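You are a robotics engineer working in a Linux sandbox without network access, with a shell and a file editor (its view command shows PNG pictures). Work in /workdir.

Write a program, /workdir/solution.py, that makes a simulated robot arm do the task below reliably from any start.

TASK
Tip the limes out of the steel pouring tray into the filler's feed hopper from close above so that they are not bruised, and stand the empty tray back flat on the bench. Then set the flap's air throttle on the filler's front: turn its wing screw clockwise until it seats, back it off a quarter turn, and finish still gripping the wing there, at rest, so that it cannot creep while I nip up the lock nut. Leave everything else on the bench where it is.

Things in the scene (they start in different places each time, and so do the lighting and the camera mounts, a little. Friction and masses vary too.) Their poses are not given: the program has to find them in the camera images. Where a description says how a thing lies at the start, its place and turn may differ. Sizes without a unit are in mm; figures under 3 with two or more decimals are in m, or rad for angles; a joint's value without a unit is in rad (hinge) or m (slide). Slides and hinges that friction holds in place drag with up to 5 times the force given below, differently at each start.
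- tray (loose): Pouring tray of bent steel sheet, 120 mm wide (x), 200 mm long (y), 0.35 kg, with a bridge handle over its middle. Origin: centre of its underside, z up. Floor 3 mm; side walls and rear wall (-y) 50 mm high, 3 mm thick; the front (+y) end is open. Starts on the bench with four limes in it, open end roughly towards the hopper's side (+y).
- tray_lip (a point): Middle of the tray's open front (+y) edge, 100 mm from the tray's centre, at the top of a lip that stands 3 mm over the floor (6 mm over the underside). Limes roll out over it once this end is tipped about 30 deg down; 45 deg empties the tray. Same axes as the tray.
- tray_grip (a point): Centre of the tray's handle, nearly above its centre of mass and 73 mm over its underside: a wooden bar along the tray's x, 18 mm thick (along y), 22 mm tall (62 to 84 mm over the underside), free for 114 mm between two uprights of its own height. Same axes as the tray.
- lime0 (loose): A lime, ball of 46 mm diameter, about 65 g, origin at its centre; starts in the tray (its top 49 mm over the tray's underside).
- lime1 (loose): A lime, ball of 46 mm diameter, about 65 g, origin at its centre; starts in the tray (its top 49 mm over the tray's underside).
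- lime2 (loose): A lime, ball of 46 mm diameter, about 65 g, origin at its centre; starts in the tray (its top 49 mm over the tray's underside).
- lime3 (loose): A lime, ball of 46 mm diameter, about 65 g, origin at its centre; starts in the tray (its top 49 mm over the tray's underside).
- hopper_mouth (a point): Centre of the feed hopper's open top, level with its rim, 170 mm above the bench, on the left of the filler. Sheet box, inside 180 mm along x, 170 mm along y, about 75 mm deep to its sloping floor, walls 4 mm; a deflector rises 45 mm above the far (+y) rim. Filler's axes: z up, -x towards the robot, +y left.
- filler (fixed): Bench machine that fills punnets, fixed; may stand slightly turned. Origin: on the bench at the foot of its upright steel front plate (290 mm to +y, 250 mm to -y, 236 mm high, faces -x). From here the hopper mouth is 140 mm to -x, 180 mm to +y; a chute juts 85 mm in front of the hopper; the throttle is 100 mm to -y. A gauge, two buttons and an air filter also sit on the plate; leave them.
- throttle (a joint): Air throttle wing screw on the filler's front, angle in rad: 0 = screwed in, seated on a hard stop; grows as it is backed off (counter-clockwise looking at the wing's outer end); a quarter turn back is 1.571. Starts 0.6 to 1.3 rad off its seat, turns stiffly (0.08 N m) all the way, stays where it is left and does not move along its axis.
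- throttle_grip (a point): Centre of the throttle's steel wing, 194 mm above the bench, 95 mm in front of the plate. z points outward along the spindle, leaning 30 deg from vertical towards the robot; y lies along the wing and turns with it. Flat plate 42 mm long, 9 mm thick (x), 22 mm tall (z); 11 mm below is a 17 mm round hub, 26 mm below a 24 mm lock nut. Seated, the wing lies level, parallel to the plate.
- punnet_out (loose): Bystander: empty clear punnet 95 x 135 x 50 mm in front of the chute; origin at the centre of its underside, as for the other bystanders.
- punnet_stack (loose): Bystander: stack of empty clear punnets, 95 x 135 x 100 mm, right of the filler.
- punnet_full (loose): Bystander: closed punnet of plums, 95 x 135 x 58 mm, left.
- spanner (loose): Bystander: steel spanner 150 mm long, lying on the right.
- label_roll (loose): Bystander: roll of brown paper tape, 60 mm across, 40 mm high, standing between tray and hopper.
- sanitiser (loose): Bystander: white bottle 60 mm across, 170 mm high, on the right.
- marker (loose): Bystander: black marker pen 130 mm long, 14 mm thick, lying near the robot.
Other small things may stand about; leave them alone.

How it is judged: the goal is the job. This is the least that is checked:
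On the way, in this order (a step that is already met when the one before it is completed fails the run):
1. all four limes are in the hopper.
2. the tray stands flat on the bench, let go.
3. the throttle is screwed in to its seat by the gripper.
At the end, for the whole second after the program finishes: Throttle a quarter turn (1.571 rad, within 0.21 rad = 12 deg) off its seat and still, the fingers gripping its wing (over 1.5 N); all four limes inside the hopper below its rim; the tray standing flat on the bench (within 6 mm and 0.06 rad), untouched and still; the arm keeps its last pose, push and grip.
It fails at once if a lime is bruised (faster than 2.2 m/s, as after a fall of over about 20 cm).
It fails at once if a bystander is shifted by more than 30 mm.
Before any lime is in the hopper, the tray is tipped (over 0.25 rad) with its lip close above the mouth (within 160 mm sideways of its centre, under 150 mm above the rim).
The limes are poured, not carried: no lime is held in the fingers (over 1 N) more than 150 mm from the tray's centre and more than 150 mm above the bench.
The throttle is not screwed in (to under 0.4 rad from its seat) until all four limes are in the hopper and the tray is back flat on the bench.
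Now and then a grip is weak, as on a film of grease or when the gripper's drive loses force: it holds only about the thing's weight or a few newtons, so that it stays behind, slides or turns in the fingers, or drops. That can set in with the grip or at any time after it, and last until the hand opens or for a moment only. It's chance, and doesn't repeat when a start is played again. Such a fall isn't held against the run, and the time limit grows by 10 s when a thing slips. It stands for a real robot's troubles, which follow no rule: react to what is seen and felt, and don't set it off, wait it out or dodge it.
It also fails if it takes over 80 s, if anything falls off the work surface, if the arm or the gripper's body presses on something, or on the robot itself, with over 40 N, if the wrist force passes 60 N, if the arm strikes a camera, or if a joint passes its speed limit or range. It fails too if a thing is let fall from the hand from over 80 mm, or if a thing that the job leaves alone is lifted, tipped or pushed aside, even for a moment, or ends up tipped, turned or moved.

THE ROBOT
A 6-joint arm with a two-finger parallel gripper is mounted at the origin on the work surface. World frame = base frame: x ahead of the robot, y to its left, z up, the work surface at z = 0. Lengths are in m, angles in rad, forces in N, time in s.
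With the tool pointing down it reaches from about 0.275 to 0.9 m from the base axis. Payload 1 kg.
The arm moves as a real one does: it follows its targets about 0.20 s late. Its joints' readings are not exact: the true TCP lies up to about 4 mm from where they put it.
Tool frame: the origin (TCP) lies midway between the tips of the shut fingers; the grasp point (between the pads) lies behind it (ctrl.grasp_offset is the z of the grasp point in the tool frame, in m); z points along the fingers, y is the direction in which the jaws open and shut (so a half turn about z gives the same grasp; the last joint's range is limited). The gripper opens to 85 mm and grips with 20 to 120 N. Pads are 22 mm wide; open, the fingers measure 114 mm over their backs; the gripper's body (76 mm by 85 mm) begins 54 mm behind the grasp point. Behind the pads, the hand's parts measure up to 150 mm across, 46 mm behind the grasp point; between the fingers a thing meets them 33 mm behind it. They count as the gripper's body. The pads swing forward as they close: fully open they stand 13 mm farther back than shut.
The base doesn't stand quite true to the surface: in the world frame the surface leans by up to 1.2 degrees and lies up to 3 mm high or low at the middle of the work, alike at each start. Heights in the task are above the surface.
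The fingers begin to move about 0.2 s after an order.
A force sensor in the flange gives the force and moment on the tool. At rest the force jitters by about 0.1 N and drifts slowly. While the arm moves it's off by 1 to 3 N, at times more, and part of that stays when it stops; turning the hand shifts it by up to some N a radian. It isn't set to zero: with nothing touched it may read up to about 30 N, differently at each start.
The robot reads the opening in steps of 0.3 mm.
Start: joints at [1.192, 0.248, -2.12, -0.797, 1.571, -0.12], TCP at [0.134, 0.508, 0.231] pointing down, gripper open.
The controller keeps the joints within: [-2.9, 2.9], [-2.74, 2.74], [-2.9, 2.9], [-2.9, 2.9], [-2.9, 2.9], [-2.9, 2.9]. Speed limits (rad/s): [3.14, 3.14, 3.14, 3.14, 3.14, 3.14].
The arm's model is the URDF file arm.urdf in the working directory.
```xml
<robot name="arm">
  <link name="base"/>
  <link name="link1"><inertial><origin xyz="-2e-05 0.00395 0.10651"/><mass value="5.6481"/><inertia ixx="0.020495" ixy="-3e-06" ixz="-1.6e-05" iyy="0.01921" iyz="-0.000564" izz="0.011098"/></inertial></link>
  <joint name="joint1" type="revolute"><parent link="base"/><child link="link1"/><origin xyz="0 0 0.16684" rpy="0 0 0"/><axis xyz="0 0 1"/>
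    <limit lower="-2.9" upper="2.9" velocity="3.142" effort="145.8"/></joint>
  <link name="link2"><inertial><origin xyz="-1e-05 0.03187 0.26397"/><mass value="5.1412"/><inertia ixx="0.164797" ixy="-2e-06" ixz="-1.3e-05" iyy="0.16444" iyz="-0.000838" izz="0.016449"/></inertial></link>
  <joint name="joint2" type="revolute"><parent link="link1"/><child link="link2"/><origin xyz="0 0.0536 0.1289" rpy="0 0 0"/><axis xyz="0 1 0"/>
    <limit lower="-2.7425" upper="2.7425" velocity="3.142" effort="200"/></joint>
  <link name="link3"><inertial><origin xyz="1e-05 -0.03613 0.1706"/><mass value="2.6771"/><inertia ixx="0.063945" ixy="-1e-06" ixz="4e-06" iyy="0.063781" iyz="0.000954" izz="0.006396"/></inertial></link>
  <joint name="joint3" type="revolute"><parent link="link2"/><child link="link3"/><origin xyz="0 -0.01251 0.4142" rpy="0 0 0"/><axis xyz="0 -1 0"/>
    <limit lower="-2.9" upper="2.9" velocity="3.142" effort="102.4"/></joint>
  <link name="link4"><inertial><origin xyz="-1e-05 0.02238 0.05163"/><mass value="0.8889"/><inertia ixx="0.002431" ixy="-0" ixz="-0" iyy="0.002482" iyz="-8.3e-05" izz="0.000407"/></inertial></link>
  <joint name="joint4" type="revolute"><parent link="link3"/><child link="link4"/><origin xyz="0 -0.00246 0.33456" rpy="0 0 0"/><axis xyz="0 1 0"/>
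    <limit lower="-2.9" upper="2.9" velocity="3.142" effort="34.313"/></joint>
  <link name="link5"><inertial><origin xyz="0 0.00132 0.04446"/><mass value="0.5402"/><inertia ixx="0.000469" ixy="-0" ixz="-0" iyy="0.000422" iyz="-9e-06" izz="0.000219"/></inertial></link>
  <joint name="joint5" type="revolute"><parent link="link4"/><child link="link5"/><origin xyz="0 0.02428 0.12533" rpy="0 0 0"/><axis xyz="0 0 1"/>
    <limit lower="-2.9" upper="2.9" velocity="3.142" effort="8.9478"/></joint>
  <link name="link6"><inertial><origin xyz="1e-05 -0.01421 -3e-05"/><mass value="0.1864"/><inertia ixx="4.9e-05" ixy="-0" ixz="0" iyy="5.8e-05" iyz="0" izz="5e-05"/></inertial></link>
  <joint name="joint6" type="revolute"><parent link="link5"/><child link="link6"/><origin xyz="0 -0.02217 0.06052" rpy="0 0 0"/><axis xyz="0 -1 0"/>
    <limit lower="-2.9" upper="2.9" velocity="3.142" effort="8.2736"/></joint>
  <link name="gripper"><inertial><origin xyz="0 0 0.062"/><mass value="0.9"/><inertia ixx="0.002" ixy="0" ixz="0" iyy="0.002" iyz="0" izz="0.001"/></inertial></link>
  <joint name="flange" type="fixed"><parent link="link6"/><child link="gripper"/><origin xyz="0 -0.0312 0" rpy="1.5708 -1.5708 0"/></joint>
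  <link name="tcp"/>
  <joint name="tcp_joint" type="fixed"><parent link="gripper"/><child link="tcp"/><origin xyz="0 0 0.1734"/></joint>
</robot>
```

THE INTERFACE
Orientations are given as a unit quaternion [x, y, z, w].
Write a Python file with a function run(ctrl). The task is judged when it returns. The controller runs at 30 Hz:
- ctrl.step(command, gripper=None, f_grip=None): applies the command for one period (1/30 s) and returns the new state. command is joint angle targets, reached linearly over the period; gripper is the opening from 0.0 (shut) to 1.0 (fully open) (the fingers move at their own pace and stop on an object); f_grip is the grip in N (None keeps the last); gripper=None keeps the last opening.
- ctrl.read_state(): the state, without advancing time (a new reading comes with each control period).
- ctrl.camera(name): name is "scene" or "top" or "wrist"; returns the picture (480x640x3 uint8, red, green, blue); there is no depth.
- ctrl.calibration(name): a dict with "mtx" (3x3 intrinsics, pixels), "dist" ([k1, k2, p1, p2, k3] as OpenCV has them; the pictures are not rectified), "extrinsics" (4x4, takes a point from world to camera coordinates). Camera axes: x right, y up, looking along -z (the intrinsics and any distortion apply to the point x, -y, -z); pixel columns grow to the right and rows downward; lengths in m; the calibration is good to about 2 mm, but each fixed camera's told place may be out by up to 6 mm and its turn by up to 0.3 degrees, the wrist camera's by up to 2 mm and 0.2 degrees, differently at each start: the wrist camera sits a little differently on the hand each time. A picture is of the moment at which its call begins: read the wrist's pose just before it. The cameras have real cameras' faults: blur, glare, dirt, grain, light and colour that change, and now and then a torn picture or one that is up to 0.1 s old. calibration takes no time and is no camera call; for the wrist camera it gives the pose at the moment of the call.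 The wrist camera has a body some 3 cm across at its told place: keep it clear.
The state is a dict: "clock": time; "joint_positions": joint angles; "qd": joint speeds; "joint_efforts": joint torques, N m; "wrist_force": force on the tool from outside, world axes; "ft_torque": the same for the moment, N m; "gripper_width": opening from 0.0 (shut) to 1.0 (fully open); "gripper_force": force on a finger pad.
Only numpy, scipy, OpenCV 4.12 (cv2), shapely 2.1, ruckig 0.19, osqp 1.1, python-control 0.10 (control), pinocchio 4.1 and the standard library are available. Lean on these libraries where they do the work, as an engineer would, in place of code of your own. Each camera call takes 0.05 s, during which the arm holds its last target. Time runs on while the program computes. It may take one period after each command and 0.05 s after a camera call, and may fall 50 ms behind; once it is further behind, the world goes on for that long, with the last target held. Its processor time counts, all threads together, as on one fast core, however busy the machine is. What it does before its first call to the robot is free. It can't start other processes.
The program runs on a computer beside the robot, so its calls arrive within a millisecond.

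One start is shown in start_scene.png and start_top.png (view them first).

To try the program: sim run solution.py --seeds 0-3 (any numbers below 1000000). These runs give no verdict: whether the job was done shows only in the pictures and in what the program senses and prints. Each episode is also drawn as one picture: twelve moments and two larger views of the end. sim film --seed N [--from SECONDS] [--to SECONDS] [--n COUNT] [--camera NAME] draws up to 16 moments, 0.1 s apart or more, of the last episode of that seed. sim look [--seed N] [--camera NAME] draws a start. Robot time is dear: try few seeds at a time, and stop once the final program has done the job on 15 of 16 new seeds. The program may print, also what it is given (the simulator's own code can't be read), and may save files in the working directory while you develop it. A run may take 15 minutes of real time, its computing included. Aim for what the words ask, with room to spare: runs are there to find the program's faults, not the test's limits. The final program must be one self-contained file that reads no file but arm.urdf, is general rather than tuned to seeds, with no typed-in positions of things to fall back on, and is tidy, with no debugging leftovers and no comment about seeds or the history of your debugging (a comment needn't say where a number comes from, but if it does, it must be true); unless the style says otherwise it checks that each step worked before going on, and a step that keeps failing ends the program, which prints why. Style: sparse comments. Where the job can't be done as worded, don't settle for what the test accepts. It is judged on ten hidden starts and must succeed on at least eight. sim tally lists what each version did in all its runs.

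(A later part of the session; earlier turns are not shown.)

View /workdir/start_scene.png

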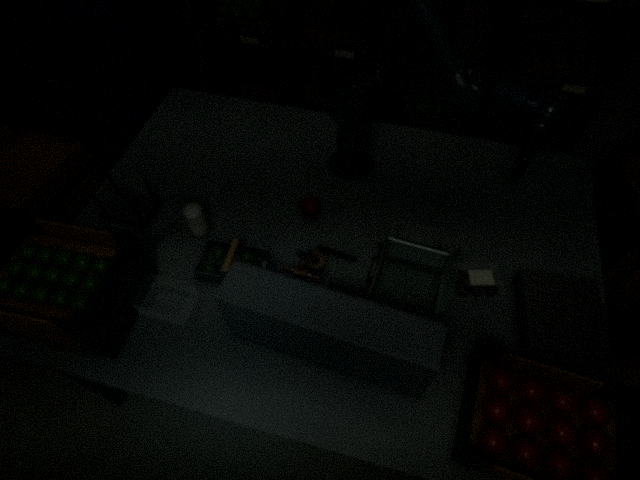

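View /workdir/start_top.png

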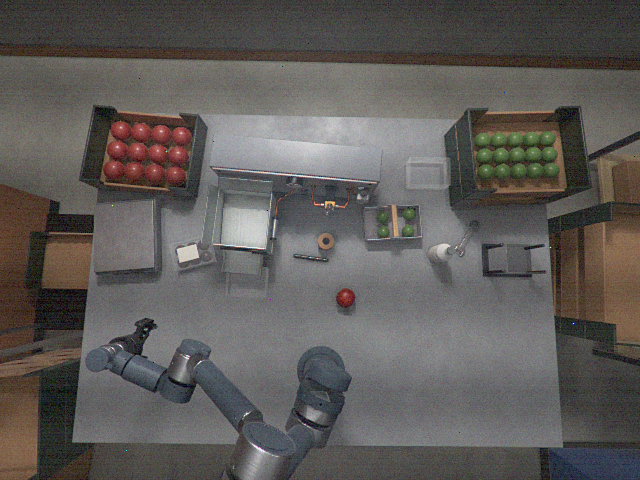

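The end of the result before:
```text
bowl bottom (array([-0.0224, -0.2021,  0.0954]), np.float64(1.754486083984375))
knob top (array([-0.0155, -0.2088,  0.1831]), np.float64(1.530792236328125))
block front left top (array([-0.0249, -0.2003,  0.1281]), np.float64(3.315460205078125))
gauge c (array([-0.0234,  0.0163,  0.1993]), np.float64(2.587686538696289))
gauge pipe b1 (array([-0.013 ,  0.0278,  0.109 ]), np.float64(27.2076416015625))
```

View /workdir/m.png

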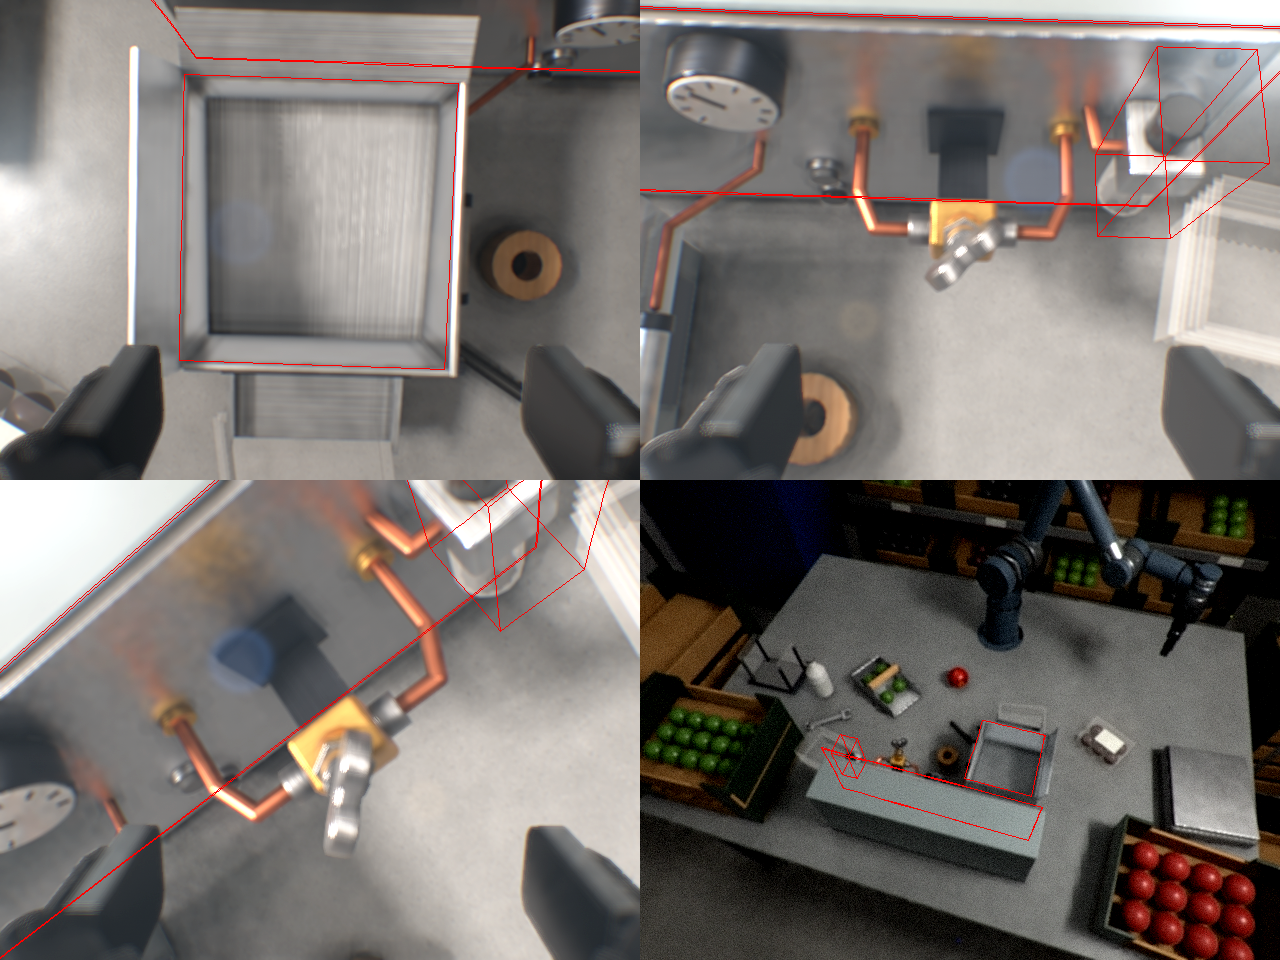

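```bash
cd /workdir; cat > part1.py <<'E'
"""Pour the limes into the filler's hopper, put the tray back, then set the air throttle."""
import itertools
from collections import deque

import cv2
import numpy as np
import pinocchio as pin
from scipy.spatial.transform import Rotation

cv2.setNumThreads(1)


class Failure(Exception):
    """A step went wrong."""


class Slip(Failure):
    """The grip no longer holds."""


class Bump(Failure):
    """The hand or its load met something."""


# ---------------------------------------------------------------- geometry

def shift(x=0.0, y=0.0, z=0.0):
    T = np.eye(4)
    T[:3, 3] = x, y, z
    return T


def turn(axis, angle):
    T = np.eye(4)
    T[:3, :3] = Rotation.from_euler(axis, angle).as_matrix()
    return T


def upright(x, y, z, yaw):
    return shift(x, y, z) @ turn("z", yaw)


def yaw_of(T):
    return np.arctan2(T[1, 0], T[0, 0])


def apply(T, points):
    return np.asarray(points, float) @ T[:3, :3].T + T[:3, 3]


def rotation_between(A, B):
    return Rotation.from_matrix(B[:3, :3] @ A[:3, :3].T).as_rotvec()


inv = np.linalg.inv
DT = 1 / 30
JAW_SPAN = 0.085
DOWN = turn("x", np.pi)

# Tray frame
HANDLE_TOP, HANDLE_THICKNESS, HANDLE_LENGTH = 0.084, 0.018, 0.114
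LIP = shift(y=0.100)
TRAY_OUTLINE = np.array([(x, y, 0) for x in (-0.06, 0.06) for y in np.linspace(-0.1, 0.1, 11)])
LIME_RADIUS = 0.023

# Filler frame
MOUTH = shift(-0.140, 0.180, 0.170)
SPINDLE = shift(-0.095, -0.100, 0.194) @ turn("y", -np.pi / 6)
WING_THICKNESS = 0.009
PIPE_HEIGHT = 0.1464
PIPES = [np.array([(x, -0.100 + side * y, PIPE_HEIGHT) for x, y in
                   ((-0.016, 0.058), (-0.046, 0.058), (-0.0675, 0.049), (-0.0675, 0.033))])
         for side in (-1, 1)]
VALVE = np.array([-0.0675, -0.100, PIPE_HEIGHT])
# What juts out from the plate, as (reach in x, y from, y to): wing, pipes, filter and plate.
OVERHANGS = ((-0.120, -0.125, -0.075), (-0.075, -0.165, -0.035), (-0.045, -0.255, 0.090))


# ---------------------------------------------------------------- vision

class View:
    """A picture, its calibration, and colour maps that depend little on the lighting."""

    def __init__(self, image, calibration):
        self.calibration = calibration
        image = image.astype(np.float32)
        grey = np.median(image[::4, ::4].reshape(-1, 3), axis=0) + 1
        self.image = cv2.GaussianBlur(image * (grey.mean() / grey), (0, 0), 0.8)
        r, g, b = cv2.split(self.image)
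        level = (r + g + b) / 3 + 20
        self.warm = np.clip((r - b) / level, 0, 0.6) * np.clip(1 + 10 * (r - g) / level, 0, 1)
        self.copper = np.clip((r - g) / level, 0, 0.5)
        self.green = (g - np.maximum(r, b)) / level

    def project(self, points):
        c = apply(self.calibration["extrinsics"], points)
        x, y = -c[..., 0] / c[..., 2], c[..., 1] / c[..., 2]
        k1, k2, p1, p2, k3 = self.calibration["dist"]
        r2 = x * x + y * y
        radial = 1 + r2 * (k1 + r2 * (k2 + r2 * k3))
        u = x * radial + 2 * p1 * x * y + p2 * (r2 + 2 * x * x)
        v = y * radial + 2 * p2 * x * y + p1 * (r2 + 2 * y * y)
        K = self.calibration["mtx"]
        return np.stack([K[0, 0] * u + K[0, 2], K[1, 1] * v + K[1, 2]], -1).astype(np.float32)

    def sample(self, layer, points):
        """Values of a picture layer at a two-dimensional array of world points."""
        return cv2.remap(layer, self.project(points), None, cv2.INTER_LINEAR,
                         borderMode=cv2.BORDER_REPLICATE)


class Plan:
    """A grid in the x-y plane of a frame, onto which pictures are rectified."""

    def __init__(self, frame, x_range, y_range, cell):
        self.cell = cell
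        x, y = np.meshgrid(np.arange(*x_range, cell), np.arange(*y_range, cell), indexing="ij")
        self.points = apply(frame, np.dstack([x, y, 0 * x]))

    def match(self, values, strokes, yaws):
        """Best fit of a pattern of strokes (from, to, width): score and pose."""
        half = int((max(np.abs(s[:2]).max() for s in strokes) + 0.025) / self.cell)
        # A faint chequer keeps the normalised correlation finite on blank ground.
        values = (values + 0.03 * (np.indices(values.shape).sum(0) % 2)).astype(np.float32)
        best = -1.0, None
        for yaw in yaws:
            pattern = np.zeros((2 * half + 1, 2 * half + 1), np.float32)
            for *ends, width in strokes:
                cells = np.array(ends) @ turn("z", yaw)[:2, :2].T / self.cell + half
                a, b = np.round(cells[:, ::-1] * 16).astype(int).tolist()
                cv2.line(pattern, a, b, 1, max(1, round(width / self.cell) - 1), cv2.LINE_8, 4)
            scores = cv2.matchTemplate(values, cv2.GaussianBlur(pattern, (0, 0), 1), cv2.TM_CCOEFF_NORMED)
            _, score, _, (j, i) = cv2.minMaxLoc(scores)
            if score > best[0]:
                best = score, upright(*self.points[i + half, j + half], yaw)
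        return best


def bench_plan(height):
    """The part of the bench in front of the robot that the arm can reach."""
    return Plan(shift(z=height), (0.15, 0.85), (-0.55, 0.40), 0.003)


def refine(views, layer, on, off, guess, spread):
    """Adjust an upright pose until the `on` points show a colour and the `off` points don't."""
    rng = np.random.default_rng(0)
    points = np.vstack([on, off])
    mean, spread = np.array([*guess[:3, 3], yaw_of(guess)]), np.array(spread, float)
    root = np.diag(spread)
    for count in (800, 400, 250, 200, 200, 200, 200):
        trials = mean + rng.standard_normal((count, 4)) @ root.T
        c, s = np.cos(trials[:, 3:]), np.sin(trials[:, 3:])
        x, y, z = points.T
        world = np.dstack([c * x - s * y, s * x + c * y, 0 * c + z]) + trials[:, None, :3]
        values = np.mean([v.sample(getattr(v, layer), world) for v in views], axis=0)
        scores = values[:, :len(on)].mean(1) - values[:, len(on):].mean(1)
        elite = trials[np.argsort(scores)[-20:]]
        mean = elite.mean(0)
        root = np.linalg.cholesky(1.5 * np.cov(elite.T) + np.diag(spread / 100) ** 2)
    return upright(*mean), scores.max()


def spot_filler(top):
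    strokes = [(a[:2], b[:2], 0.008) for pipe in PIPES for a, b in itertools.pairwise(pipe - VALVE)]
    strokes.append(((0.014, -0.010), (0.014, 0.010), 0.014))
    centre = np.array([0.028, 0])
    strokes = [(np.array(a) - centre, np.array(b) - centre, w) for a, b, w in strokes]
    plan = bench_plan(PIPE_HEIGHT)
    score, pose = plan.match(top.sample(top.warm, plan.points), strokes, np.arange(-0.24, 0.25, 0.04))
    if score < 0.4:
        raise Failure("the filler's pipework is not to be seen from above")
    return pose @ shift(*-centre) @ shift(*-VALVE)


def fit_filler(views, guess, doubt):
    on, off = [], []
    for pipe in PIPES:
        for a, b in itertools.pairwise(pipe - VALVE):
            line = np.linspace(a, b, 7)[1:-1]
            side = np.cross(b - a, (0, 0, 1)) / np.linalg.norm(b - a)
            on += [line + k * side for k in (-0.002, 0.002)]
            off += [line + k * side for k in (-0.0052, 0.0052)]
    pose, contrast = refine(views, "copper", np.vstack(on), np.vstack(off), guess @ shift(*VALVE),
                            (doubt, doubt, doubt / 2, 5 * doubt))
    if contrast < 0.06:
        raise Failure("the filler's pipework is not to be seen from the wrist")
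    return pose @ shift(*-VALVE)


def spot_tray(view, plan, yaws):
    bar = ((-0.048, 0), (0.048, 0), HANDLE_THICKNESS)
    score, pose = plan.match(view.sample(view.warm, plan.points), [bar], yaws)
    if score < 0.6:
        raise Failure("the tray's handle is not to be seen")
    return pose @ shift(z=-HANDLE_TOP)


def fit_tray(view, guess):
    plan = Plan(guess @ shift(z=HANDLE_TOP), (-0.11, 0.11), (-0.11, 0.11), 0.002)
    level = Plan(shift(*plan.points.mean((0, 1))), (-0.11, 0.11), (-0.11, 0.11), 0.002)
    guess = spot_tray(view, level, yaw_of(guess) + np.arange(-0.2, 0.21, 0.05))

    def outline(margin):
        x, y = HANDLE_LENGTH / 2 + margin, HANDLE_THICKNESS / 2 + margin
        sides = [(u, s * y, 0) for s in (-1, 1) for u in np.linspace(-0.05, 0.05, 12)]
        ends = [(s * x, v, 0) for s in (-1, 1) for v in np.linspace(-0.005, 0.005, 10)]
        return np.array(sides + ends)

    pose, contrast = refine([view], "warm", outline(-0.0012), outline(0.0012),
                            guess @ shift(z=HANDLE_TOP), (0.002, 0.002, 0.005, 0.03))
    if contrast < 0.06:
        raise Failure("the tray's handle is not clear in the wrist picture")
    return pose @ shift(z=-HANDLE_TOP)


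def wing_angle(view, spindle, low, high):
    """The throttle's angle, from the wing's outline in a picture taken down the spindle."""
    sides = [((s * WING_THICKNESS / 2, e * y, 0.005), (1, 0, 0)) for s in (-1, 1) for e in (-1, 1)
             for y in np.linspace(0.009, 0.020, 8)]
    points, normals = np.array(sides).transpose(1, 0, 2)
    offsets = np.array(list(itertools.product(np.linspace(-0.002, 0.002, 7), repeat=2)))
    offsets = np.pad(offsets, ((0, 0), (0, 1)))[:, None]
    angles, scores = np.arange(low, high, 0.02), []
    for angle in angles:
        frame = spindle @ turn("z", angle)
        a, b = (view.sample(view.image, apply(frame, points + offsets + k * normals)) for k in (-0.001, 0.001))
        scores.append(np.sqrt(np.linalg.norm(a - b, axis=2)).mean(1).max())
    return angles[np.argmax(scores)]


def find_limes(view, plan):
    """Centres of the limes that lie in the plane of a plan."""
    mask = (cv2.GaussianBlur(view.sample(view.green, plan.points), (0, 0), 0.003 / plan.cell) > 0.08)
    blobs = np.zeros(mask.shape, np.uint8)
    outlines, _ = cv2.findContours(mask.astype(np.uint8), cv2.RETR_EXTERNAL, cv2.CHAIN_APPROX_SIMPLE)
    cv2.drawContours(blobs, outlines, -1, 1, cv2.FILLED)
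    depth = cv2.distanceTransform(np.pad(blobs, 1), cv2.DIST_L2, 5)[1:-1, 1:-1] * plan.cell
    limes = []
    while depth.max() > 0.55 * LIME_RADIUS:
        i, j = np.unravel_index(depth.argmax(), depth.shape)
        limes.append(plan.points[i, j])
        cv2.circle(depth, (int(j), int(i)), int(1.5 * LIME_RADIUS / plan.cell), 0, cv2.FILLED)
    return limes
E
cat > a.py <<'E'
from part1 import *
import pickle,time,glob
np.set_printoptions(precision=4,suppress=True,linewidth=150)
def P(T): return np.array([*T[:3,3],yaw_of(T)])
k=pickle.load(open('data/p0.pkl','rb'))['top'][0]
om=Plan.match
def m(s,*a):
    r=om(s,*a); print('%.2f'%r[0],end=' '); return r
Plan.match=m
for s in range(48):
    v=View(cv2.imread(f'looks/top_{s}.png')[...,::-1],k)
    try:
        f=spot_filler(v); t=spot_tray(v,bench_plan(HANDLE_TOP),np.arange(-.8,.81,.08))
        print(s,P(f),P(t),P(inv(f)@t),len(find_limes(v,Plan(t@shift(z=.026),(-.07,.07),(-.11,.11),.002))))
    except Failure as e: print(s,e)
for fn in glob.glob('data/c_*'):
    D=pickle.load(open(fn,'rb')); V={n:View(np.median(D[n]['imgs'],0),D[n]['cal']) for n in ('top','w0','w1','w2','w3','t0','shut')}
    f=spot_filler(V['top']); print(P(f@shift(*VALVE)))
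    for ns in (['w0'],['w1'],['w2'],['w3'],['w0','w1'],['w1','w3'],['w0','w1','w2','w3']):
        t0=time.time(); g=fit_filler([V[n] for n in ns],f,.008); print(ns,P(g@SPINDLE),time.time()-t0,wing_angle(V[ns[0]],g@SPINDLE,.4,1.5))
    t=spot_tray(V['top'],bench_plan(HANDLE_TOP),np.arange(-.8,.81,.08)); print(P(t))
    for n in ('t0','shut'): print(P(fit_tray(V[n],t)))
E
python3 a.py
```

```text
0.55 0.97 0 [ 0.6444 -0.0155  0.     -0.08  ] [ 0.498 -0.229  0.     0.24 ] [-0.1288 -0.2245  0.      0.32  ] 4
0.71 0.87 1 [0.5894 0.0928 0.     0.08  ] [ 0.516 -0.124 -0.     0.16 ] [-0.0905 -0.2103 -0.      0.08  ] 4
0.68 0.96 2 [ 0.7185 -0.0197  0.     -0.04  ] [ 0.345 -0.28   0.    -0.48 ] [-0.3628 -0.2751  0.     -0.44  ] 4
0.71 0.96 3 [ 0.7365  0.0523  0.     -0.04  ] [ 0.357 -0.31   0.    -0.32 ] [-0.3647 -0.3772  0.     -0.28  ] 4
0.65 0.94 4 [ 0.6384  0.1045  0.     -0.08  ] [ 0.498 -0.136  0.    -0.24 ] [-0.1207 -0.251   0.     -0.16  ] 4
0.62 0.98 5 [ 0.6315  0.0463  0.     -0.04  ] [ 0.423 -0.283  0.    -0.4  ] [-0.1951 -0.3374  0.     -0.36  ] 4
0.69 0.94 6 [ 0.7044  0.1165  0.     -0.08  ] [ 0.435 -0.175  0.     0.08 ] [-0.2452 -0.3121  0.      0.16  ] 4
0.70 0.96 7 [ 0.7044  0.1135  0.     -0.08  ] [ 0.498 -0.22   0.     0.4  ] [-0.1791 -0.3489  0.      0.48  ] 4
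0.73 0.93 8 [0.6565 0.0585 0.     0.04  ] [ 0.462 -0.247  0.    -0.24 ] [-0.2065 -0.2975  0.     -0.28  ] 4
0.67 0.95 9 [0.6434 0.1318 0.     0.08  ] [ 0.477 -0.136  0.     0.4  ] [-0.1873 -0.2537  0.      0.32  ] 4
0.63 0.97 10 [0.5984 0.1168 0.     0.08  ] [ 0.531 -0.238  0.    -0.   ] [-0.0955 -0.3483  0.     -0.08  ] 4
0.61 0.58 11 the tray's handle is not to be seen
0.71 0.96 12 [0.6715 0.0315 0.     0.04  ] [ 0.474 -0.175  0.     0.48 ] [-0.2056 -0.1984  0.      0.44  ] 4
0.67 0.95 13 [0.5804 0.0868 0.     0.08  ] [ 0.441 -0.244  0.    -0.16 ] [-0.1654 -0.3186  0.     -0.24  ] 4
0.74 0.92 14 [0.7244 0.0688 0.     0.08  ] [ 0.552 -0.286  0.     0.24 ] [-0.2002 -0.3399  0.      0.16  ] 4
0.71 0.88 15 [ 0.6815 -0.015   0.      0.    ] [ 0.54  -0.256  0.     0.08 ] [-0.1415 -0.241   0.      0.08  ] 4
0.65 0.93 16 [ 0.5475  0.1153  0.     -0.04  ] [ 0.444 -0.289  0.    -0.   ] [-0.0872 -0.4082  0.      0.04  ] 4
0.58 0.98 17 [ 0.6264  0.0295  0.     -0.08  ] [ 0.357 -0.334  0.    -0.4  ] [-0.2395 -0.3839  0.     -0.32  ] 4
0.65 0.86 18 [ 0.7184 -0.0092  0.      0.08  ] [ 0.513 -0.199  0.    -0.16 ] [-0.2199 -0.1728  0.     -0.24  ] 4
0.71 0.90 19 [ 0.6916  0.1252  0.     -0.2   ] [ 0.429 -0.319  0.    -0.08 ] [-0.1691 -0.4875  0.      0.12  ] 4
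0.65 0.92 20 [ 0.6174  0.1165  0.     -0.08  ] [ 0.474 -0.193  0.     0.08 ] [-0.1182 -0.32    0.      0.16  ] 4
0.62 0.95 21 [0.6325 0.0975 0.     0.04  ] [ 0.531 -0.229  0.     0.24 ] [-0.1144 -0.3222  0.      0.2   ] 4
0.67 0.96 22 [ 0.7005  0.0883  0.     -0.04  ] [ 0.465 -0.178 -0.     0.16 ] [-0.2246 -0.2755 -0.      0.2   ] 4
0.70 0.91 23 [ 0.7215  0.0283  0.     -0.04  ] [ 0.549 -0.244  0.     0.32 ] [-0.1614 -0.279   0.      0.36  ] 4
0.72 0.96 24 [ 0.6975  0.0163  0.     -0.04  ] [ 0.501 -0.262  0.    -0.08 ] [-0.1852 -0.286   0.     -0.04  ] 4
0.74 0.92 25 [ 0.6525  0.1213  0.     -0.04  ] [ 0.504 -0.166  0.    -0.24 ] [-0.1369 -0.293   0.     -0.2   ] 3
0.77 0.96 26 [0.6485 0.111  0.     0.    ] [ 0.459 -0.268  0.    -0.32 ] [-0.1895 -0.379   0.     -0.32  ] 4
0.63 0.94 27 [ 0.7044  0.1105  0.     -0.08  ] [ 0.564 -0.307  0.    -0.64 ] [-0.1065 -0.4274  0.     -0.56  ] 4
0.75 0.91 28 [0.6944 0.0568 0.     0.08  ] [ 0.474 -0.16   0.    -0.   ] [-0.237  -0.1985  0.     -0.08  ] 3
0.71 0.95 29 [ 0.6645  0.0703  0.     -0.04  ] [ 0.543 -0.193 -0.     0.16 ] [-0.1108 -0.268  -0.      0.2   ] 4
0.68 0.93 30 [ 0.6705  0.0463  0.     -0.04  ] [ 0.483 -0.232  0.    -0.32 ] [-0.1762 -0.2856  0.     -0.28  ] 4
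0.67 0.95 31 [ 0.6834  0.0445  0.     -0.08  ] [ 0.402 -0.214  0.    -0.   ] [-0.2598 -0.2802  0.      0.08  ] 4
0.70 0.95 32 [0.6734 0.1108 0.     0.08  ] [ 0.474 -0.088 -0.     0.16 ] [-0.2146 -0.1823 -0.      0.08  ] 4
0.69 0.94 33 [ 0.6744  0.0475  0.     -0.08  ] [ 0.546 -0.193  0.     0.08 ] [-0.1087 -0.25    0.      0.16  ] 4
0.75 0.91 34 [ 0.6894  0.1015  0.     -0.08  ] [ 0.54  -0.199  0.    -0.24 ] [-0.1249 -0.3115  0.     -0.16  ] 3
0.68 0.96 35 [0.6584 0.0268 0.     0.08  ] [ 0.51 -0.28  0.    0.56] [-0.1724 -0.294   0.      0.48  ] 4
0.60 0.95 36 [ 0.6654  0.0475  0.     -0.08  ] [ 0.501 -0.094  0.     0.4  ] [-0.1525 -0.1542  0.      0.48  ] 4
0.68 0.94 37 [0.6745 0.0915 0.     0.04  ] [ 0.453 -0.304  0.    -0.32 ] [-0.2371 -0.3863  0.     -0.36  ] 4
0.79 0.91 38 [ 0.6744  0.0835  0.     -0.08  ] [ 0.555 -0.217  0.    -0.24 ] [-0.095  -0.3091  0.     -0.16  ] 4
0.77 0.84 39 [ 0.5904  0.0535  0.     -0.08  ] [ 0.408 -0.238  0.    -0.64 ] [-0.1585 -0.3052  0.     -0.56  ] 2
0.68 0.96 40 [0.6914 0.0478 0.     0.08  ] [ 0.426 -0.292  0.     0.08 ] [-0.2917 -0.3175  0.     -0.    ] 4
0.54 0.95 41 [0.6944 0.0628 0.     0.08  ] [ 0.519 -0.313  0.    -0.32 ] [-0.2049 -0.3606  0.     -0.4   ] 4
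0.69 0.94 42 [ 0.7215  0.0373  0.     -0.04  ] [ 0.471 -0.151 -0.     0.16 ] [-0.2427 -0.1982 -0.      0.2   ] 4
0.62 0.96 43 [ 0.7134  0.1075  0.     -0.08  ] [ 0.399 -0.229  0.    -0.   ] [-0.2865 -0.3606  0.      0.08  ] 4
0.71 0.95 44 [0.5942 0.097  0.     0.12  ] [ 0.465 -0.052  0.    -0.   ] [-0.1462 -0.1325  0.     -0.12  ] 4
0.67 0.96 45 [0.6704 0.0718 0.     0.08  ] [ 0.426 -0.19   0.    -0.16 ] [-0.2645 -0.2415  0.     -0.24  ] 4
0.65 0.97 46 [0.6265 0.0795 0.     0.04  ] [ 0.468 -0.247  0.    -0.   ] [-0.1714 -0.3199  0.     -0.04  ] 4
0.69 0.97 47 [ 0.6954  0.1045  0.     -0.08  ] [ 0.447 -0.319 -0.     0.16 ] [-0.2137 -0.442  -0.      0.24  ] 4
0.71 [ 0.5301 -0.0122  0.1464  0.08  ]
['w0'] [ 0.5069 -0.0258  0.1948  0.1084] 0.014339685440063477 0.9400000000000005
['w1'] [ 0.5086 -0.0256  0.192   0.1064] 0.013386011123657227 0.9400000000000005
['w2'] [ 0.5092 -0.0253  0.1934  0.0968] 0.015007495880126953 0.9400000000000005
['w3'] [ 0.5101 -0.0237  0.1955  0.0472] 0.01545095443725586 0.9800000000000005
['w0', 'w1'] [ 0.5081 -0.0256  0.1927  0.1069] 0.021116971969604492 0.9400000000000005
['w1', 'w3'] [ 0.509  -0.0262  0.1922  0.1086] 0.02048778533935547 0.9400000000000005
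['w0', 'w1', 'w2', 'w3'] [ 0.5087 -0.0259  0.1926  0.1065] 0.034293413162231445 0.9400000000000005
0.87 [ 0.516 -0.124 -0.     0.16 ]
0.87 [ 0.5191 -0.1335 -0.0078  0.1425]
0.86 [ 0.5191 -0.1335 -0.0078  0.1428]
0.66 [ 0.659  -0.1229  0.1464 -0.04  ]
['w0'] [ 0.6217 -0.128   0.1922  0.0097] 0.012498617172241211 0.7400000000000003
['w1'] [ 0.6234 -0.128   0.1894  0.0156] 0.012598037719726562 0.7400000000000003
['w2'] [ 0.6233 -0.1277  0.1887  0.0119] 0.012565851211547852 0.7400000000000003
['w3'] [ 0.622  -0.1269  0.192   0.0027] 0.01251220703125 0.7400000000000003
['w0', 'w1'] [ 0.6228 -0.1281  0.1898  0.0122] 0.019392967224121094 0.7600000000000003
['w1', 'w3'] [ 0.6232 -0.1275  0.19    0.0088] 0.01845097541809082 0.7600000000000003
['w0', 'w1', 'w2', 'w3'] [ 0.6228 -0.1277  0.1905  0.0087] 0.03316783905029297 0.7600000000000003
0.97 [ 0.36  -0.301  0.    -0.48 ]
0.97 [ 0.3505 -0.301  -0.0067 -0.4801]
0.96 [ 0.3503 -0.3009 -0.0067 -0.4811]
```

```bash
cd /workdir; python3 - <<'E'
s=open('part1.py').read()
a=s.index('        best = -1.0, None'); b=s.index('            _, score, _, (j, i)')
s=s[:a]+'''        grid = (np.indices((2 * half + 1, 2 * half + 1)).transpose(1, 2, 0) - half) * self.cell
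        best = -1.0, None
        for yaw in yaws:
            local, pattern = grid @ turn("z", yaw)[:2, :2], 0
            for a, b, width in strokes:
                a, along = np.array(a), np.subtract(b, a)
                t = np.clip((local - a) @ along / (along @ along), 0, 1)
                distance = np.linalg.norm(local - a - t[..., None] * along, axis=2)
                pattern = np.maximum(pattern, np.clip(0.5 + (width / 2 - distance) / (2 * self.cell), 0, 1))
            scores = cv2.matchTemplate(values, pattern.astype(np.float32), cv2.TM_CCOEFF_NORMED)
'''+s[b:]
s=s.replace("(-0.55, 0.40), 0.003","(-0.50, 0.40), 0.003").replace("if score < 0.6:","if score < 0.45:")
s=s.replace('''    plan = Plan(guess @ shift(z=HANDLE_TOP), (-0.11, 0.11), (-0.11, 0.11), 0.002)
    level = Plan(shift(*plan.points.mean((0, 1))), (-0.11, 0.11), (-0.11, 0.11), 0.002)
    guess = spot_tray(view, level,''','''    plan = Plan(shift(*guess[:3, 3]) @ shift(z=HANDLE_TOP), (-0.11, 0.11), (-0.11, 0.11), 0.002)
    guess = spot_tray(view, plan,''')
open('part1.py','w').write(s)
E
python3 a.py | cut -c1-100 | head -52
cat > part2.py <<'E'


# ---------------------------------------------------------------- robot

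class Robot:
    def __init__(self, ctrl, model):
        self.ctrl, self.model, self.data = ctrl, model, model.createData()
        self.tcp = model.getFrameId("tcp")
        self.state = ctrl.read_state()
        self.q = np.array(self.state["joint_positions"])
        self.target = self.fk(self.q)
        self.history = deque([self.state], maxlen=15)
        self.camera_mount = inv(self.target) @ inv(ctrl.calibration("wrist")["extrinsics"])
        self.pads = shift(z=ctrl.grasp_offset)

    def fk(self, q):
        pin.framesForwardKinematics(self.model, self.data, np.asarray(q))
        return self.data.oMf[self.tcp].homogeneous.copy()

    def ik(self, T):
        q = self.q.copy()
        for _ in range(30):
            error = pin.log6(pin.SE3(inv(self.fk(q)) @ T)).vector
            if np.abs(error).max() < 1e-5 and np.abs(q).max() < 2.85:
                return q
            J = pin.computeFrameJacobian(self.model, self.data, q, self.tcp, pin.LOCAL)
            q += np.linalg.solve(J.T @ J + 1e-6 * np.eye(6), J.T @ error)
        raise Failure("a pose is out of the arm's reach")

    @property
    def pose(self):
        return self.fk(self.state["joint_positions"])

    @property
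    def width(self):
        return self.state["gripper_width"] * JAW_SPAN

    def mean(self, key, count=3):
        return np.mean([s[key] for s in list(self.history)[-count:]], axis=0)

    def step(self, T=None, **grip):
        goal = self.q if T is None else self.ik(T)
        parts = max(1, int(np.ceil(np.abs(goal - self.q).max() / (2.4 * DT))))
        for q in np.linspace(self.q, goal, parts + 1)[1:]:
            self.state = self.ctrl.step(q, **grip)
            self.history.append(self.state)
        self.q = goal
        if T is not None:
            self.target = T

    def wait(self, seconds, watch=None):
        for _ in range(round(seconds / DT)):
            self.step()
            if watch:
                watch()

    def settle(self, watch=None):
        for _ in range(30):
            if np.abs(self.state["joint_positions"] - self.q).max() < 0.002:
                break
            self.wait(DT, watch)

    def halt(self):
        self.q = np.array(self.state["joint_positions"])
        self.target = self.fk(self.q)
        self.step()

    def jaws(self, width, force=None):
        self.step(gripper=width / JAW_SPAN, f_grip=force)

    def guard(self, limit=14.0):
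        """Stop on a sudden change of force; the sensor's slow wander passes."""
        if np.linalg.norm(self.mean("wrist_force", 2) - self.history[0]["wrist_force"]) > limit:
            self.halt()
            raise Bump("the hand met something")

    def move(self, *poses, speed=0.35, spin=1.0, accel=1.5, overlap=0.35, pivot=np.eye(4), watch=None):
        """Take the pivot (a frame on the tool) through poses on overlapping minimum-jerk legs."""
        start = self.target @ pivot
        legs, end, last = [], 0.0, 0.0
        for A, B in itertools.pairwise((start, *poses)):
            offset, rotation = B[:3, 3] - A[:3, 3], rotation_between(A, B)
            length, angle = np.linalg.norm(offset), np.linalg.norm(rotation)
            span = max(length / speed, angle / spin, np.sqrt(5.8 * (length + 0.2 * angle) / accel), DT)
            begin = end - overlap * min(span, last)
            legs.append((begin, span, offset, rotation))
            end, last = begin + span, span
        for t in np.arange(DT, end + DT, DT):
            T = start.copy()
            for begin, span, offset, rotation in legs:
                u = np.clip((t - begin) / span, 0, 1)
                u = u ** 3 * (10 - 15 * u + 6 * u * u)
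                T[:3, 3] += u * offset
                T[:3, :3] = pin.exp3(u * rotation) @ T[:3, :3]
            self.step(T @ inv(pivot))
            (watch or self.guard)()

    def camera_over(self, frame, distance):
        """The tool pose at which the wrist camera looks down a frame's z axis."""
        return frame @ shift(z=distance) @ turn("z", -np.pi / 2) @ inv(self.camera_mount)

    def look(self, camera="wrist", frames=3):
        """The median of several pictures, which removes grain and a torn or stale frame."""
        self.settle()
        self.wait(0.1)
        calibration = self.ctrl.calibration(camera)
        return View(np.median([self.ctrl.camera(camera) for _ in range(frames)], axis=0), calibration)
E
cat > part3.py <<'E'


class Job:
    def __init__(self, robot):
        self.robot = robot

    def survey(self):
        r = self.robot
        top = r.look("top", 5)
        self.filler = spot_filler(top)
        self.tray = spot_tray(top, bench_plan(HANDLE_TOP), np.arange(-0.8, 0.81, 0.08))
        r.jaws(JAW_SPAN)
        r.move(shift(z=0.12) @ r.target, r.camera_over(self.filler @ SPINDLE, 0.28), speed=0.4, overlap=0.8)
        self.filler = fit_filler([r.look()], self.filler, 0.008)

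    def grip_tray(self):
        r = self.robot
        r.move(r.camera_over(self.tray @ shift(z=HANDLE_TOP) @ turn("y", -0.1), 0.34))
        view = r.look()
        self.tray = fit_tray(view, self.tray)
        note('tray', self.tray)
        x, y, _ = apply(inv(self.filler), self.tray[:3, 3])
        lean = 0.45 if x > -0.19 and y > -0.35 else 0.17
        self.hold = shift(z=0.058 + 0.011 * np.sin(lean)) @ turn("y", -lean) @ DOWN @ shift(x=0.019 * np.tan(lean))
        grasp = self.tray @ self.hold
        r.move(grasp @ shift(z=-0.09))
        self.tray = fit_tray(r.look(), self.tray)
        note('tray', self.tray)
        if TOUCH:
            r.jaws(0); r.wait(1.0)
            T = self.tray @ shift(z=.10) @ turn("y", -lean) @ DOWN
            r.move(T); r.settle(); r.wait(.3); f0 = r.mean('wrist_force', 6)
            while r.mean('wrist_force', 1)[2] - f0[2] < 3: r.step(shift(z=-.0002) @ r.target)
            print('touch', r.pose[2, 3] - self.tray[2, 3], lean); r.wait(.4); print(r.pose[2, 3] - self.tray[2, 3],r.target[2, 3] - self.tray[2, 3], r.mean('wrist_force') - f0)
            r.move(grasp @ shift(z=-0.09), watch=lambda: 0)
        grasp = self.tray @ self.hold
        r.jaws(0.045)
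        r.move(grasp, speed=0.12)
        r.settle()
        r.wait(0.15)
        self.empty = r.mean("wrist_force", 5)
        r.jaws(0, 80)
        r.wait(0.8)
        note('grip', r.width, r.state['gripper_force'], r.mean('wrist_force') - self.empty)
        r.look()

    def way_out(self):
        local = inv(self.filler) @ self.tray
        outline = apply(local, TRAY_OUTLINE)
        back = 0.0
        for reach, low, high in OVERHANGS:
            under = (outline[:, 1] > low - 0.025) & (outline[:, 1] < high + 0.025)
            if under.any():
                back = max(back, outline[under, 0].max() - reach + 0.025)
        drawn = self.filler @ shift(x=-back) @ local
        return [shift(z=0.025) @ self.tray, shift(z=0.065) @ drawn @ turn("x", 0.06), shift(z=0.24) @ drawn @ turn("x", 0.14)]

    def pour(self):
        r = self.robot
        tray = inv(self.hold)
        way = self.way_out()
        r.move(way[0], pivot=tray)
        r.settle()
        note('lift', r.width, r.state['gripper_force'], r.mean('wrist_force') - self.empty)
        r.look()
        mouth = self.filler @ MOUTH
        lip = lambda y, z, tilt, x=0: mouth @ shift(x, y, z) @ turn("x", -tilt)
        gate = lip(-0.09, 0.085, -0.14, -0.045) @ inv(LIP)
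        r.move(*way[1:], gate, lip(-0.025, 0.04, -0.14) @ inv(LIP), pivot=tray, speed=0.25, accel=1.0)
        note('over')
        r.move(lip(-0.035, 0.008, 0.45), lip(-0.035, 0.005, 0.82), pivot=tray @ LIP, spin=0.55, overlap=0.7)
        r.wait(0.5)
        note('poured', r.mean('wrist_force') - self.empty)
        r.look()
        r.move(lip(-0.04, 0.06, 0.0) @ inv(LIP), gate, *way[::-1], pivot=tray, speed=0.3)
        r.settle()
        r.wait(0.1)
        held = r.mean("wrist_force", 4)
        r.move(shift(z=0.006) @ self.tray, pivot=tray)
        while r.mean("wrist_force", 2)[2] - held[2] < 4 and (r.target @ tray)[2, 3] > self.tray[2, 3] - 0.008:
            r.step(shift(z=-0.0004) @ r.target)
        r.halt()
        note('down', (r.pose @ tray)[2, 3] - self.tray[2, 3], r.mean('wrist_force') - held)
        r.jaws(0.045)
        r.wait(0.6)
        r.move(r.target @ shift(z=-0.08), r.camera_over(self.tray @ shift(z=HANDLE_TOP) @ turn("y", -0.1), 0.34))
        r.jaws(JAW_SPAN)
        note('tray', fit_tray(r.look(), self.tray))
        r.move(r.camera_over(mouth, 0.33))
        note('limes', len(find_limes(r.look(), Plan(mouth @ shift(z=-0.05), (-0.1, 0.1), (-0.095, 0.095), 0.002))))

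    def throttle(self):
        r = self.robot
        r.move(r.camera_over(self.filler @ SPINDLE, 0.23))
        first = r.look()
        self.filler = fit_filler([first], self.filler, 0.003)
        note('spindle', self.filler @ SPINDLE)
        angle = wing_angle(first, self.filler @ SPINDLE, 0.45, 1.45)
        note('angle', angle)
        hand = lambda a, z: self.filler @ SPINDLE @ turn("z", a - np.pi / 2) @ shift(z=z) @ DOWN
        r.move(hand(angle, 0.04))
        self.filler = fit_filler([first, r.look()], self.filler, 0.002)
        note('spindle', self.filler @ SPINDLE)
        r.jaws(0.035)
        r.move(hand(angle, -0.008), speed=0.08)
        r.settle()
        r.wait(0.2)
        f0, m0 = r.mean("wrist_force", 6), r.mean("ft_torque", 6)
        offset = np.zeros(3)
        axis = (self.filler @ SPINDLE)[:3, 2]

        def comply(a):
            f = r.mean("wrist_force", 1) - f0
            n = np.linalg.norm(f)
            offset[:] += f / n * min(max(n - 3, 0), 25) * 0.00012 * DT
            r.step(shift(*offset) @ hand(a, -0.008))
            m = (r.state['ft_torque'] - m0) @ axis
            actual = a + rotation_between(r.target, r.pose) @ axis
            trace(a, actual, m, *f, *(offset * 1000), r.width * 1000, r.state['gripper_force'])
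            return m

        r.jaws(0, 20)
        for _ in range(35): comply(angle)
        r.jaws(0, 60)
        for _ in range(20): comply(angle)
        ms = []
        while angle > -0.15:
            angle -= DT * (0.5 if angle > 0.25 else 0.15)
            ms.append(comply(angle))
            if angle < 0.25 and ms[-1] > np.median(ms) + 0.3: break
        seat = angle + rotation_between(r.target, r.pose) @ axis
        note('seat', seat)
        for u in np.linspace(0, 1, 90):
            comply(seat + np.pi / 2 * u * u * (3 - 2 * u))
        for _ in range(20): comply(seat + np.pi / 2)
        r.look()


def run(ctrl):
    job = Job(Robot(ctrl, pin.buildModelFromUrdf("arm.urdf")))
    job.survey()
    job.grip_tray()
    job.pour()
    job.throttle()
E
cat > rec.py <<'E'

import pickle, os, traceback, time as _time
_R = dict(log=[], views=[], trace=[], notes=[])
TOUCH = True
np.set_printoptions(precision=4, suppress=True, linewidth=160)
def note(*a):
    a = [np.array([*x[:3, 3], yaw_of(x)]) if getattr(x, 'shape', ()) == (4, 4) else (round(float(x),4) if isinstance(x,float) else x) for x in a]
    t = _R['log'][-1][1]['clock'] if _R['log'] else 0
    _R['notes'].append((t, a)); print('%.1f' % t, *a)
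def trace(*a): _R['trace'].append((_R['log'][-1][1]['clock'], *a))
class _C:
    def __init__(s, c): s.c = c; s.grasp_offset = c.grasp_offset
    def step(s, q, **k):
        st = s.c.step(q, **k); _R['log'].append((np.array(q), st, k)); return st
    def read_state(s): return s.c.read_state()
    def calibration(s, n): return s.c.calibration(n)
    def camera(s, n): return s.c.camera(n)
_vi = View.__init__
def _init(s, image, cal):
    _R['views'].append((_R['log'][-1][1]['clock'], image.astype(np.uint8), cal)); _vi(s, image, cal)
View.__init__ = _init
_run = run
def run(ctrl):
    try: _run(_C(ctrl))
    except Exception: print(traceback.format_exc())
    finally:
        fn = 'data/r_%d_%d.pkl' % (_time.time() % 1e6, abs(_R['views'][0][2]['extrinsics'][2, 3]) * 1e4 % 1000)
        print(fn); pickle.dump(_R, open(fn, 'wb'))
E
cat part1.py part2.py part3.py rec.py > dev.py; sim run dev.py --seeds 2
```

```text
0.56 0.94 0 [ 0.6519 -0.0176 -0.     -0.16  ] [ 0.498 -0.23   0.     0.32 ] [-0.1181 -0.2342  0.    
0.72 0.87 1 [0.5852 0.093  0.     0.12  ] [ 0.513 -0.125 -0.     0.16 ] [-0.0978 -0.2078 -0.      0.
0.68 0.95 2 [ 0.7145 -0.019   0.      0.    ] [ 0.342 -0.278  0.    -0.48 ] [-0.3725 -0.259   0.    
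0.71 0.94 3 [ 0.7335  0.0543  0.     -0.04  ] [ 0.357 -0.308  0.    -0.32 ] [-0.3617 -0.3771  0.    
0.65 0.94 4 [ 0.6384  0.1065  0.     -0.08  ] [ 0.498 -0.137  0.    -0.24 ] [-0.1205 -0.254   0.    
0.64 0.96 5 [ 0.6315  0.0453  0.     -0.04  ] [ 0.42  -0.281  0.    -0.4  ] [-0.1982 -0.3345  0.    
0.71 0.95 6 [ 0.7044  0.1155  0.     -0.08  ] [ 0.435 -0.176  0.     0.08 ] [-0.2452 -0.3121  0.    
0.69 0.93 7 [ 0.7082  0.1136  0.     -0.12  ] [ 0.501 -0.218  0.     0.4  ] [-0.166 -0.354  0.     0
0.76 0.93 8 [0.6605 0.059  0.     0.    ] [ 0.459 -0.245  0.    -0.24 ] [-0.2015 -0.304   0.     -0.
0.69 0.93 9 [0.6434 0.1308 0.     0.08  ] [ 0.477 -0.137  0.     0.4  ] [-0.1873 -0.2537  0.      0.
0.65 0.97 10 [0.6025 0.1175 0.     0.04  ] [ 0.531 -0.239  0.    -0.   ] [-0.0857 -0.3534  0.     -0
0.61 0.59 11 [ 0.5656  0.1272  0.     -0.2   ] [ 0.381 -0.272  0.    -0.72 ] [-0.1016 -0.4279  0.   
0.70 0.96 12 [ 0.6765  0.0303  0.     -0.04  ] [ 0.474 -0.176  0.     0.48 ] [-0.1941 -0.2143  0.   
0.68 0.96 13 [0.5845 0.0875 0.     0.04  ] [ 0.441 -0.245  0.    -0.16 ] [-0.1567 -0.3265  0.     -0
0.72 0.92 14 [0.7244 0.0678 0.     0.08  ] [ 0.552 -0.287  0.     0.24 ] [-0.2002 -0.3399  0.      0
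0.69 0.89 15 [ 0.6775 -0.0145  0.      0.04  ] [ 0.54  -0.257  0.     0.08 ] [-0.1471 -0.2368  0.   
0.64 0.91 16 [ 0.5475  0.1143  0.     -0.04  ] [ 0.444 -0.29   0.    -0.   ] [-0.0872 -0.4082  0.   
0.58 0.95 17 [ 0.6264  0.0285  0.     -0.08  ] [ 0.357 -0.335  0.    -0.4  ] [-0.2395 -0.3839  0.   
0.67 0.88 18 [ 0.7184 -0.0102  0.      0.08  ] [ 0.516 -0.2    0.    -0.16 ] [-0.2169 -0.1731  0.   
0.72 0.93 19 [ 0.6909  0.1264 -0.     -0.16  ] [ 0.429 -0.317  0.    -0.08 ] [-0.1879 -0.4795  0.   
0.64 0.92 20 [ 0.6174  0.1185  0.     -0.08  ] [ 0.474 -0.194  0.     0.08 ] [-0.1179 -0.323   0.   
0.62 0.93 21 [ 0.6375  0.0963  0.     -0.04  ] [ 0.531 -0.23   0.     0.24 ] [-0.0933 -0.3303  0.   
0.66 0.94 22 [0.6965 0.089  0.     0.    ] [ 0.462 -0.179 -0.     0.16 ] [-0.2345 -0.268  -0.      0
0.68 0.92 23 [ 0.7254  0.0285  0.     -0.08  ] [ 0.546 -0.245  0.     0.32 ] [-0.1569 -0.287   0.   
0.71 0.95 24 [ 0.6975  0.0153  0.     -0.04  ] [ 0.501 -0.263  0.    -0.08 ] [-0.1852 -0.286   0.   
0.74 0.94 25 [ 0.6525  0.1203  0.     -0.04  ] [ 0.504 -0.167  0.    -0.24 ] [-0.1369 -0.293   0.   
0.78 0.97 26 [0.6485 0.11   0.     0.    ] [ 0.456 -0.266  0.    -0.32 ] [-0.1925 -0.376   0.     -0
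0.67 0.95 27 [ 0.7044  0.1125  0.     -0.08  ] [ 0.564 -0.305  0.    -0.64 ] [-0.1065 -0.4274  0.   
0.74 0.91 28 [0.6902 0.057  0.     0.12  ] [ 0.474 -0.161  0.    -0.   ] [-0.2408 -0.1906  0.     -0
0.70 0.94 29 [ 0.6645  0.0693  0.     -0.04  ] [ 0.543 -0.194 -0.     0.16 ] [-0.1108 -0.268  -0.   
0.69 0.94 30 [0.6665 0.047  0.     0.    ] [ 0.483 -0.233  0.    -0.32 ] [-0.1835 -0.28    0.     -0
0.68 0.93 31 [ 0.6834  0.0435  0.     -0.08  ] [ 0.402 -0.215  0.    -0.   ] [-0.2598 -0.2802  0.   
0.69 0.94 32 [0.6692 0.111  0.     0.12  ] [ 0.474 -0.089 -0.     0.16 ] [-0.2178 -0.1752 -0.      0
0.68 0.92 33 [ 0.6782  0.0476  0.     -0.12  ] [ 0.546 -0.194  0.     0.08 ] [-0.1023 -0.2556  0.   
0.77 0.92 34 [ 0.6924  0.1005  0.     -0.08  ] [ 0.54 -0.2   0.   -0.24] [-0.1279 -0.3117  0.     -0
0.68 0.94 35 [0.6501 0.028  0.     0.16  ] [ 0.513 -0.278  0.     0.48 ] [-0.1841 -0.2803 -0.      0
0.61 0.97 36 [ 0.6654  0.0495  0.     -0.08  ] [ 0.498 -0.095  0.     0.4  ] [-0.1553 -0.1574  0.   
0.70 0.90 37 [0.6745 0.0905 0.     0.04  ] [ 0.45  -0.302  0.    -0.32 ] [-0.24   -0.3832  0.     -0
0.80 0.91 38 [ 0.6705  0.0843  0.     -0.04  ] [ 0.555 -0.218  0.    -0.24 ] [-0.1033 -0.3067  0.   
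0.75 0.86 39 [ 0.5865  0.0543  0.     -0.04  ] [ 0.408 -0.239  0.    -0.64 ] [-0.1666 -0.3002  0.   
0.69 0.96 40 [0.6914 0.0468 0.     0.08  ] [ 0.423 -0.293  0.     0.08 ] [-0.2947 -0.3173  0.     -0
0.52 0.96 41 [0.6944 0.0618 0.     0.08  ] [ 0.522 -0.314  0.    -0.32 ] [-0.2019 -0.3609  0.     -0
0.70 0.94 42 [0.7175 0.038  0.     0.    ] [ 0.471 -0.149 -0.     0.16 ] [-0.2465 -0.187  -0.      0
0.63 0.97 43 [ 0.7095  0.1083  0.     -0.04  ] [ 0.399 -0.23   0.    -0.   ] [-0.2967 -0.3505  0.   
0.70 0.92 44 [0.5942 0.099  0.     0.12  ] [ 0.468 -0.053  0.    -0.   ] [-0.1435 -0.1358  0.     -0
0.67 0.95 45 [0.6704 0.0708 0.     0.08  ] [ 0.426 -0.191  0.    -0.16 ] [-0.2645 -0.2415  0.     -0
0.67 0.94 46 [0.6305 0.08   0.     0.    ] [ 0.468 -0.248  0.     0.08 ] [-0.1625 -0.328   0.      0
0.69 0.93 47 [ 0.6954  0.1035  0.     -0.08  ] [ 0.45  -0.317  0.     0.24 ] [-0.211  -0.4388  0.   
0.72 [ 0.5302 -0.0144  0.1464  0.12  ]
['w0'] [ 0.5069 -0.0258  0.1947  0.1087] 0.01470947265625 0.9400000000000005
['w1'] [ 0.5086 -0.0256  0.192   0.1062] 0.013473033905029297 0.9400000000000005
['w2'] [ 0.5098 -0.0244  0.1938  0.0806] 0.011736392974853516 0.9600000000000005
seed 2: ran (26.29 s, 0.07 s of it while the program computed)
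  peaks (forces smoothed over 0.04 s; joint_speed as a share of its limit): {'wrist_N': 49.72, 'joint_speed': 0.67}
  printed:
    4.9 tray [ 0.35   -0.3007 -0.006  -0.4812]
    6.4 tray [ 0.3497 -0.301  -0.0041 -0.4768]
    touch 0.08768095264631472 0.17
    0.08756746793877894 0.08619999999999961 [-2.0496  2.1519  8.3643]
    14.0 grip 0.0177 11.9561 [0.2516 0.4127 0.1514]
    15.1 lift 0.017 11.671 [ 0.1274 -0.2059 -1.3396]
    18.4 over
    20.2 poured [1.136  0.9577 0.3139]
    Traceback (most recent call last):
      File "/workdir/dev.py", line 519, in run
        try: _run(_C(ctrl))
             ~~~~^^^^^^^^^^
      File "/workdir/dev.py", line 494, in run
        job.pour()
        ~~~~~~~~^^
      File "/workdir/dev.py", line 430, in pour
        r.move(shift(z=0.006) @ self.tray, pivot=tray)
        ~~~~~~^^^^^^^^^^^^^^^^^^^^^^^^^^^^^^^^^^^^^^^^
      File "/workdir/dev.py", line 340, in move
        (watch or self.guard)()
        ~~~~~~~~~~~~~~~~~~~~~^^
      File "/workdir/dev.py", line 319, in guard
        raise Bump("the hand met something")
    program.Bump: the hand met something
    
    data/r_225611_927.pkl
seed 2 drawn, picture: /workdir/pics/film_4_2.png
1 run
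```

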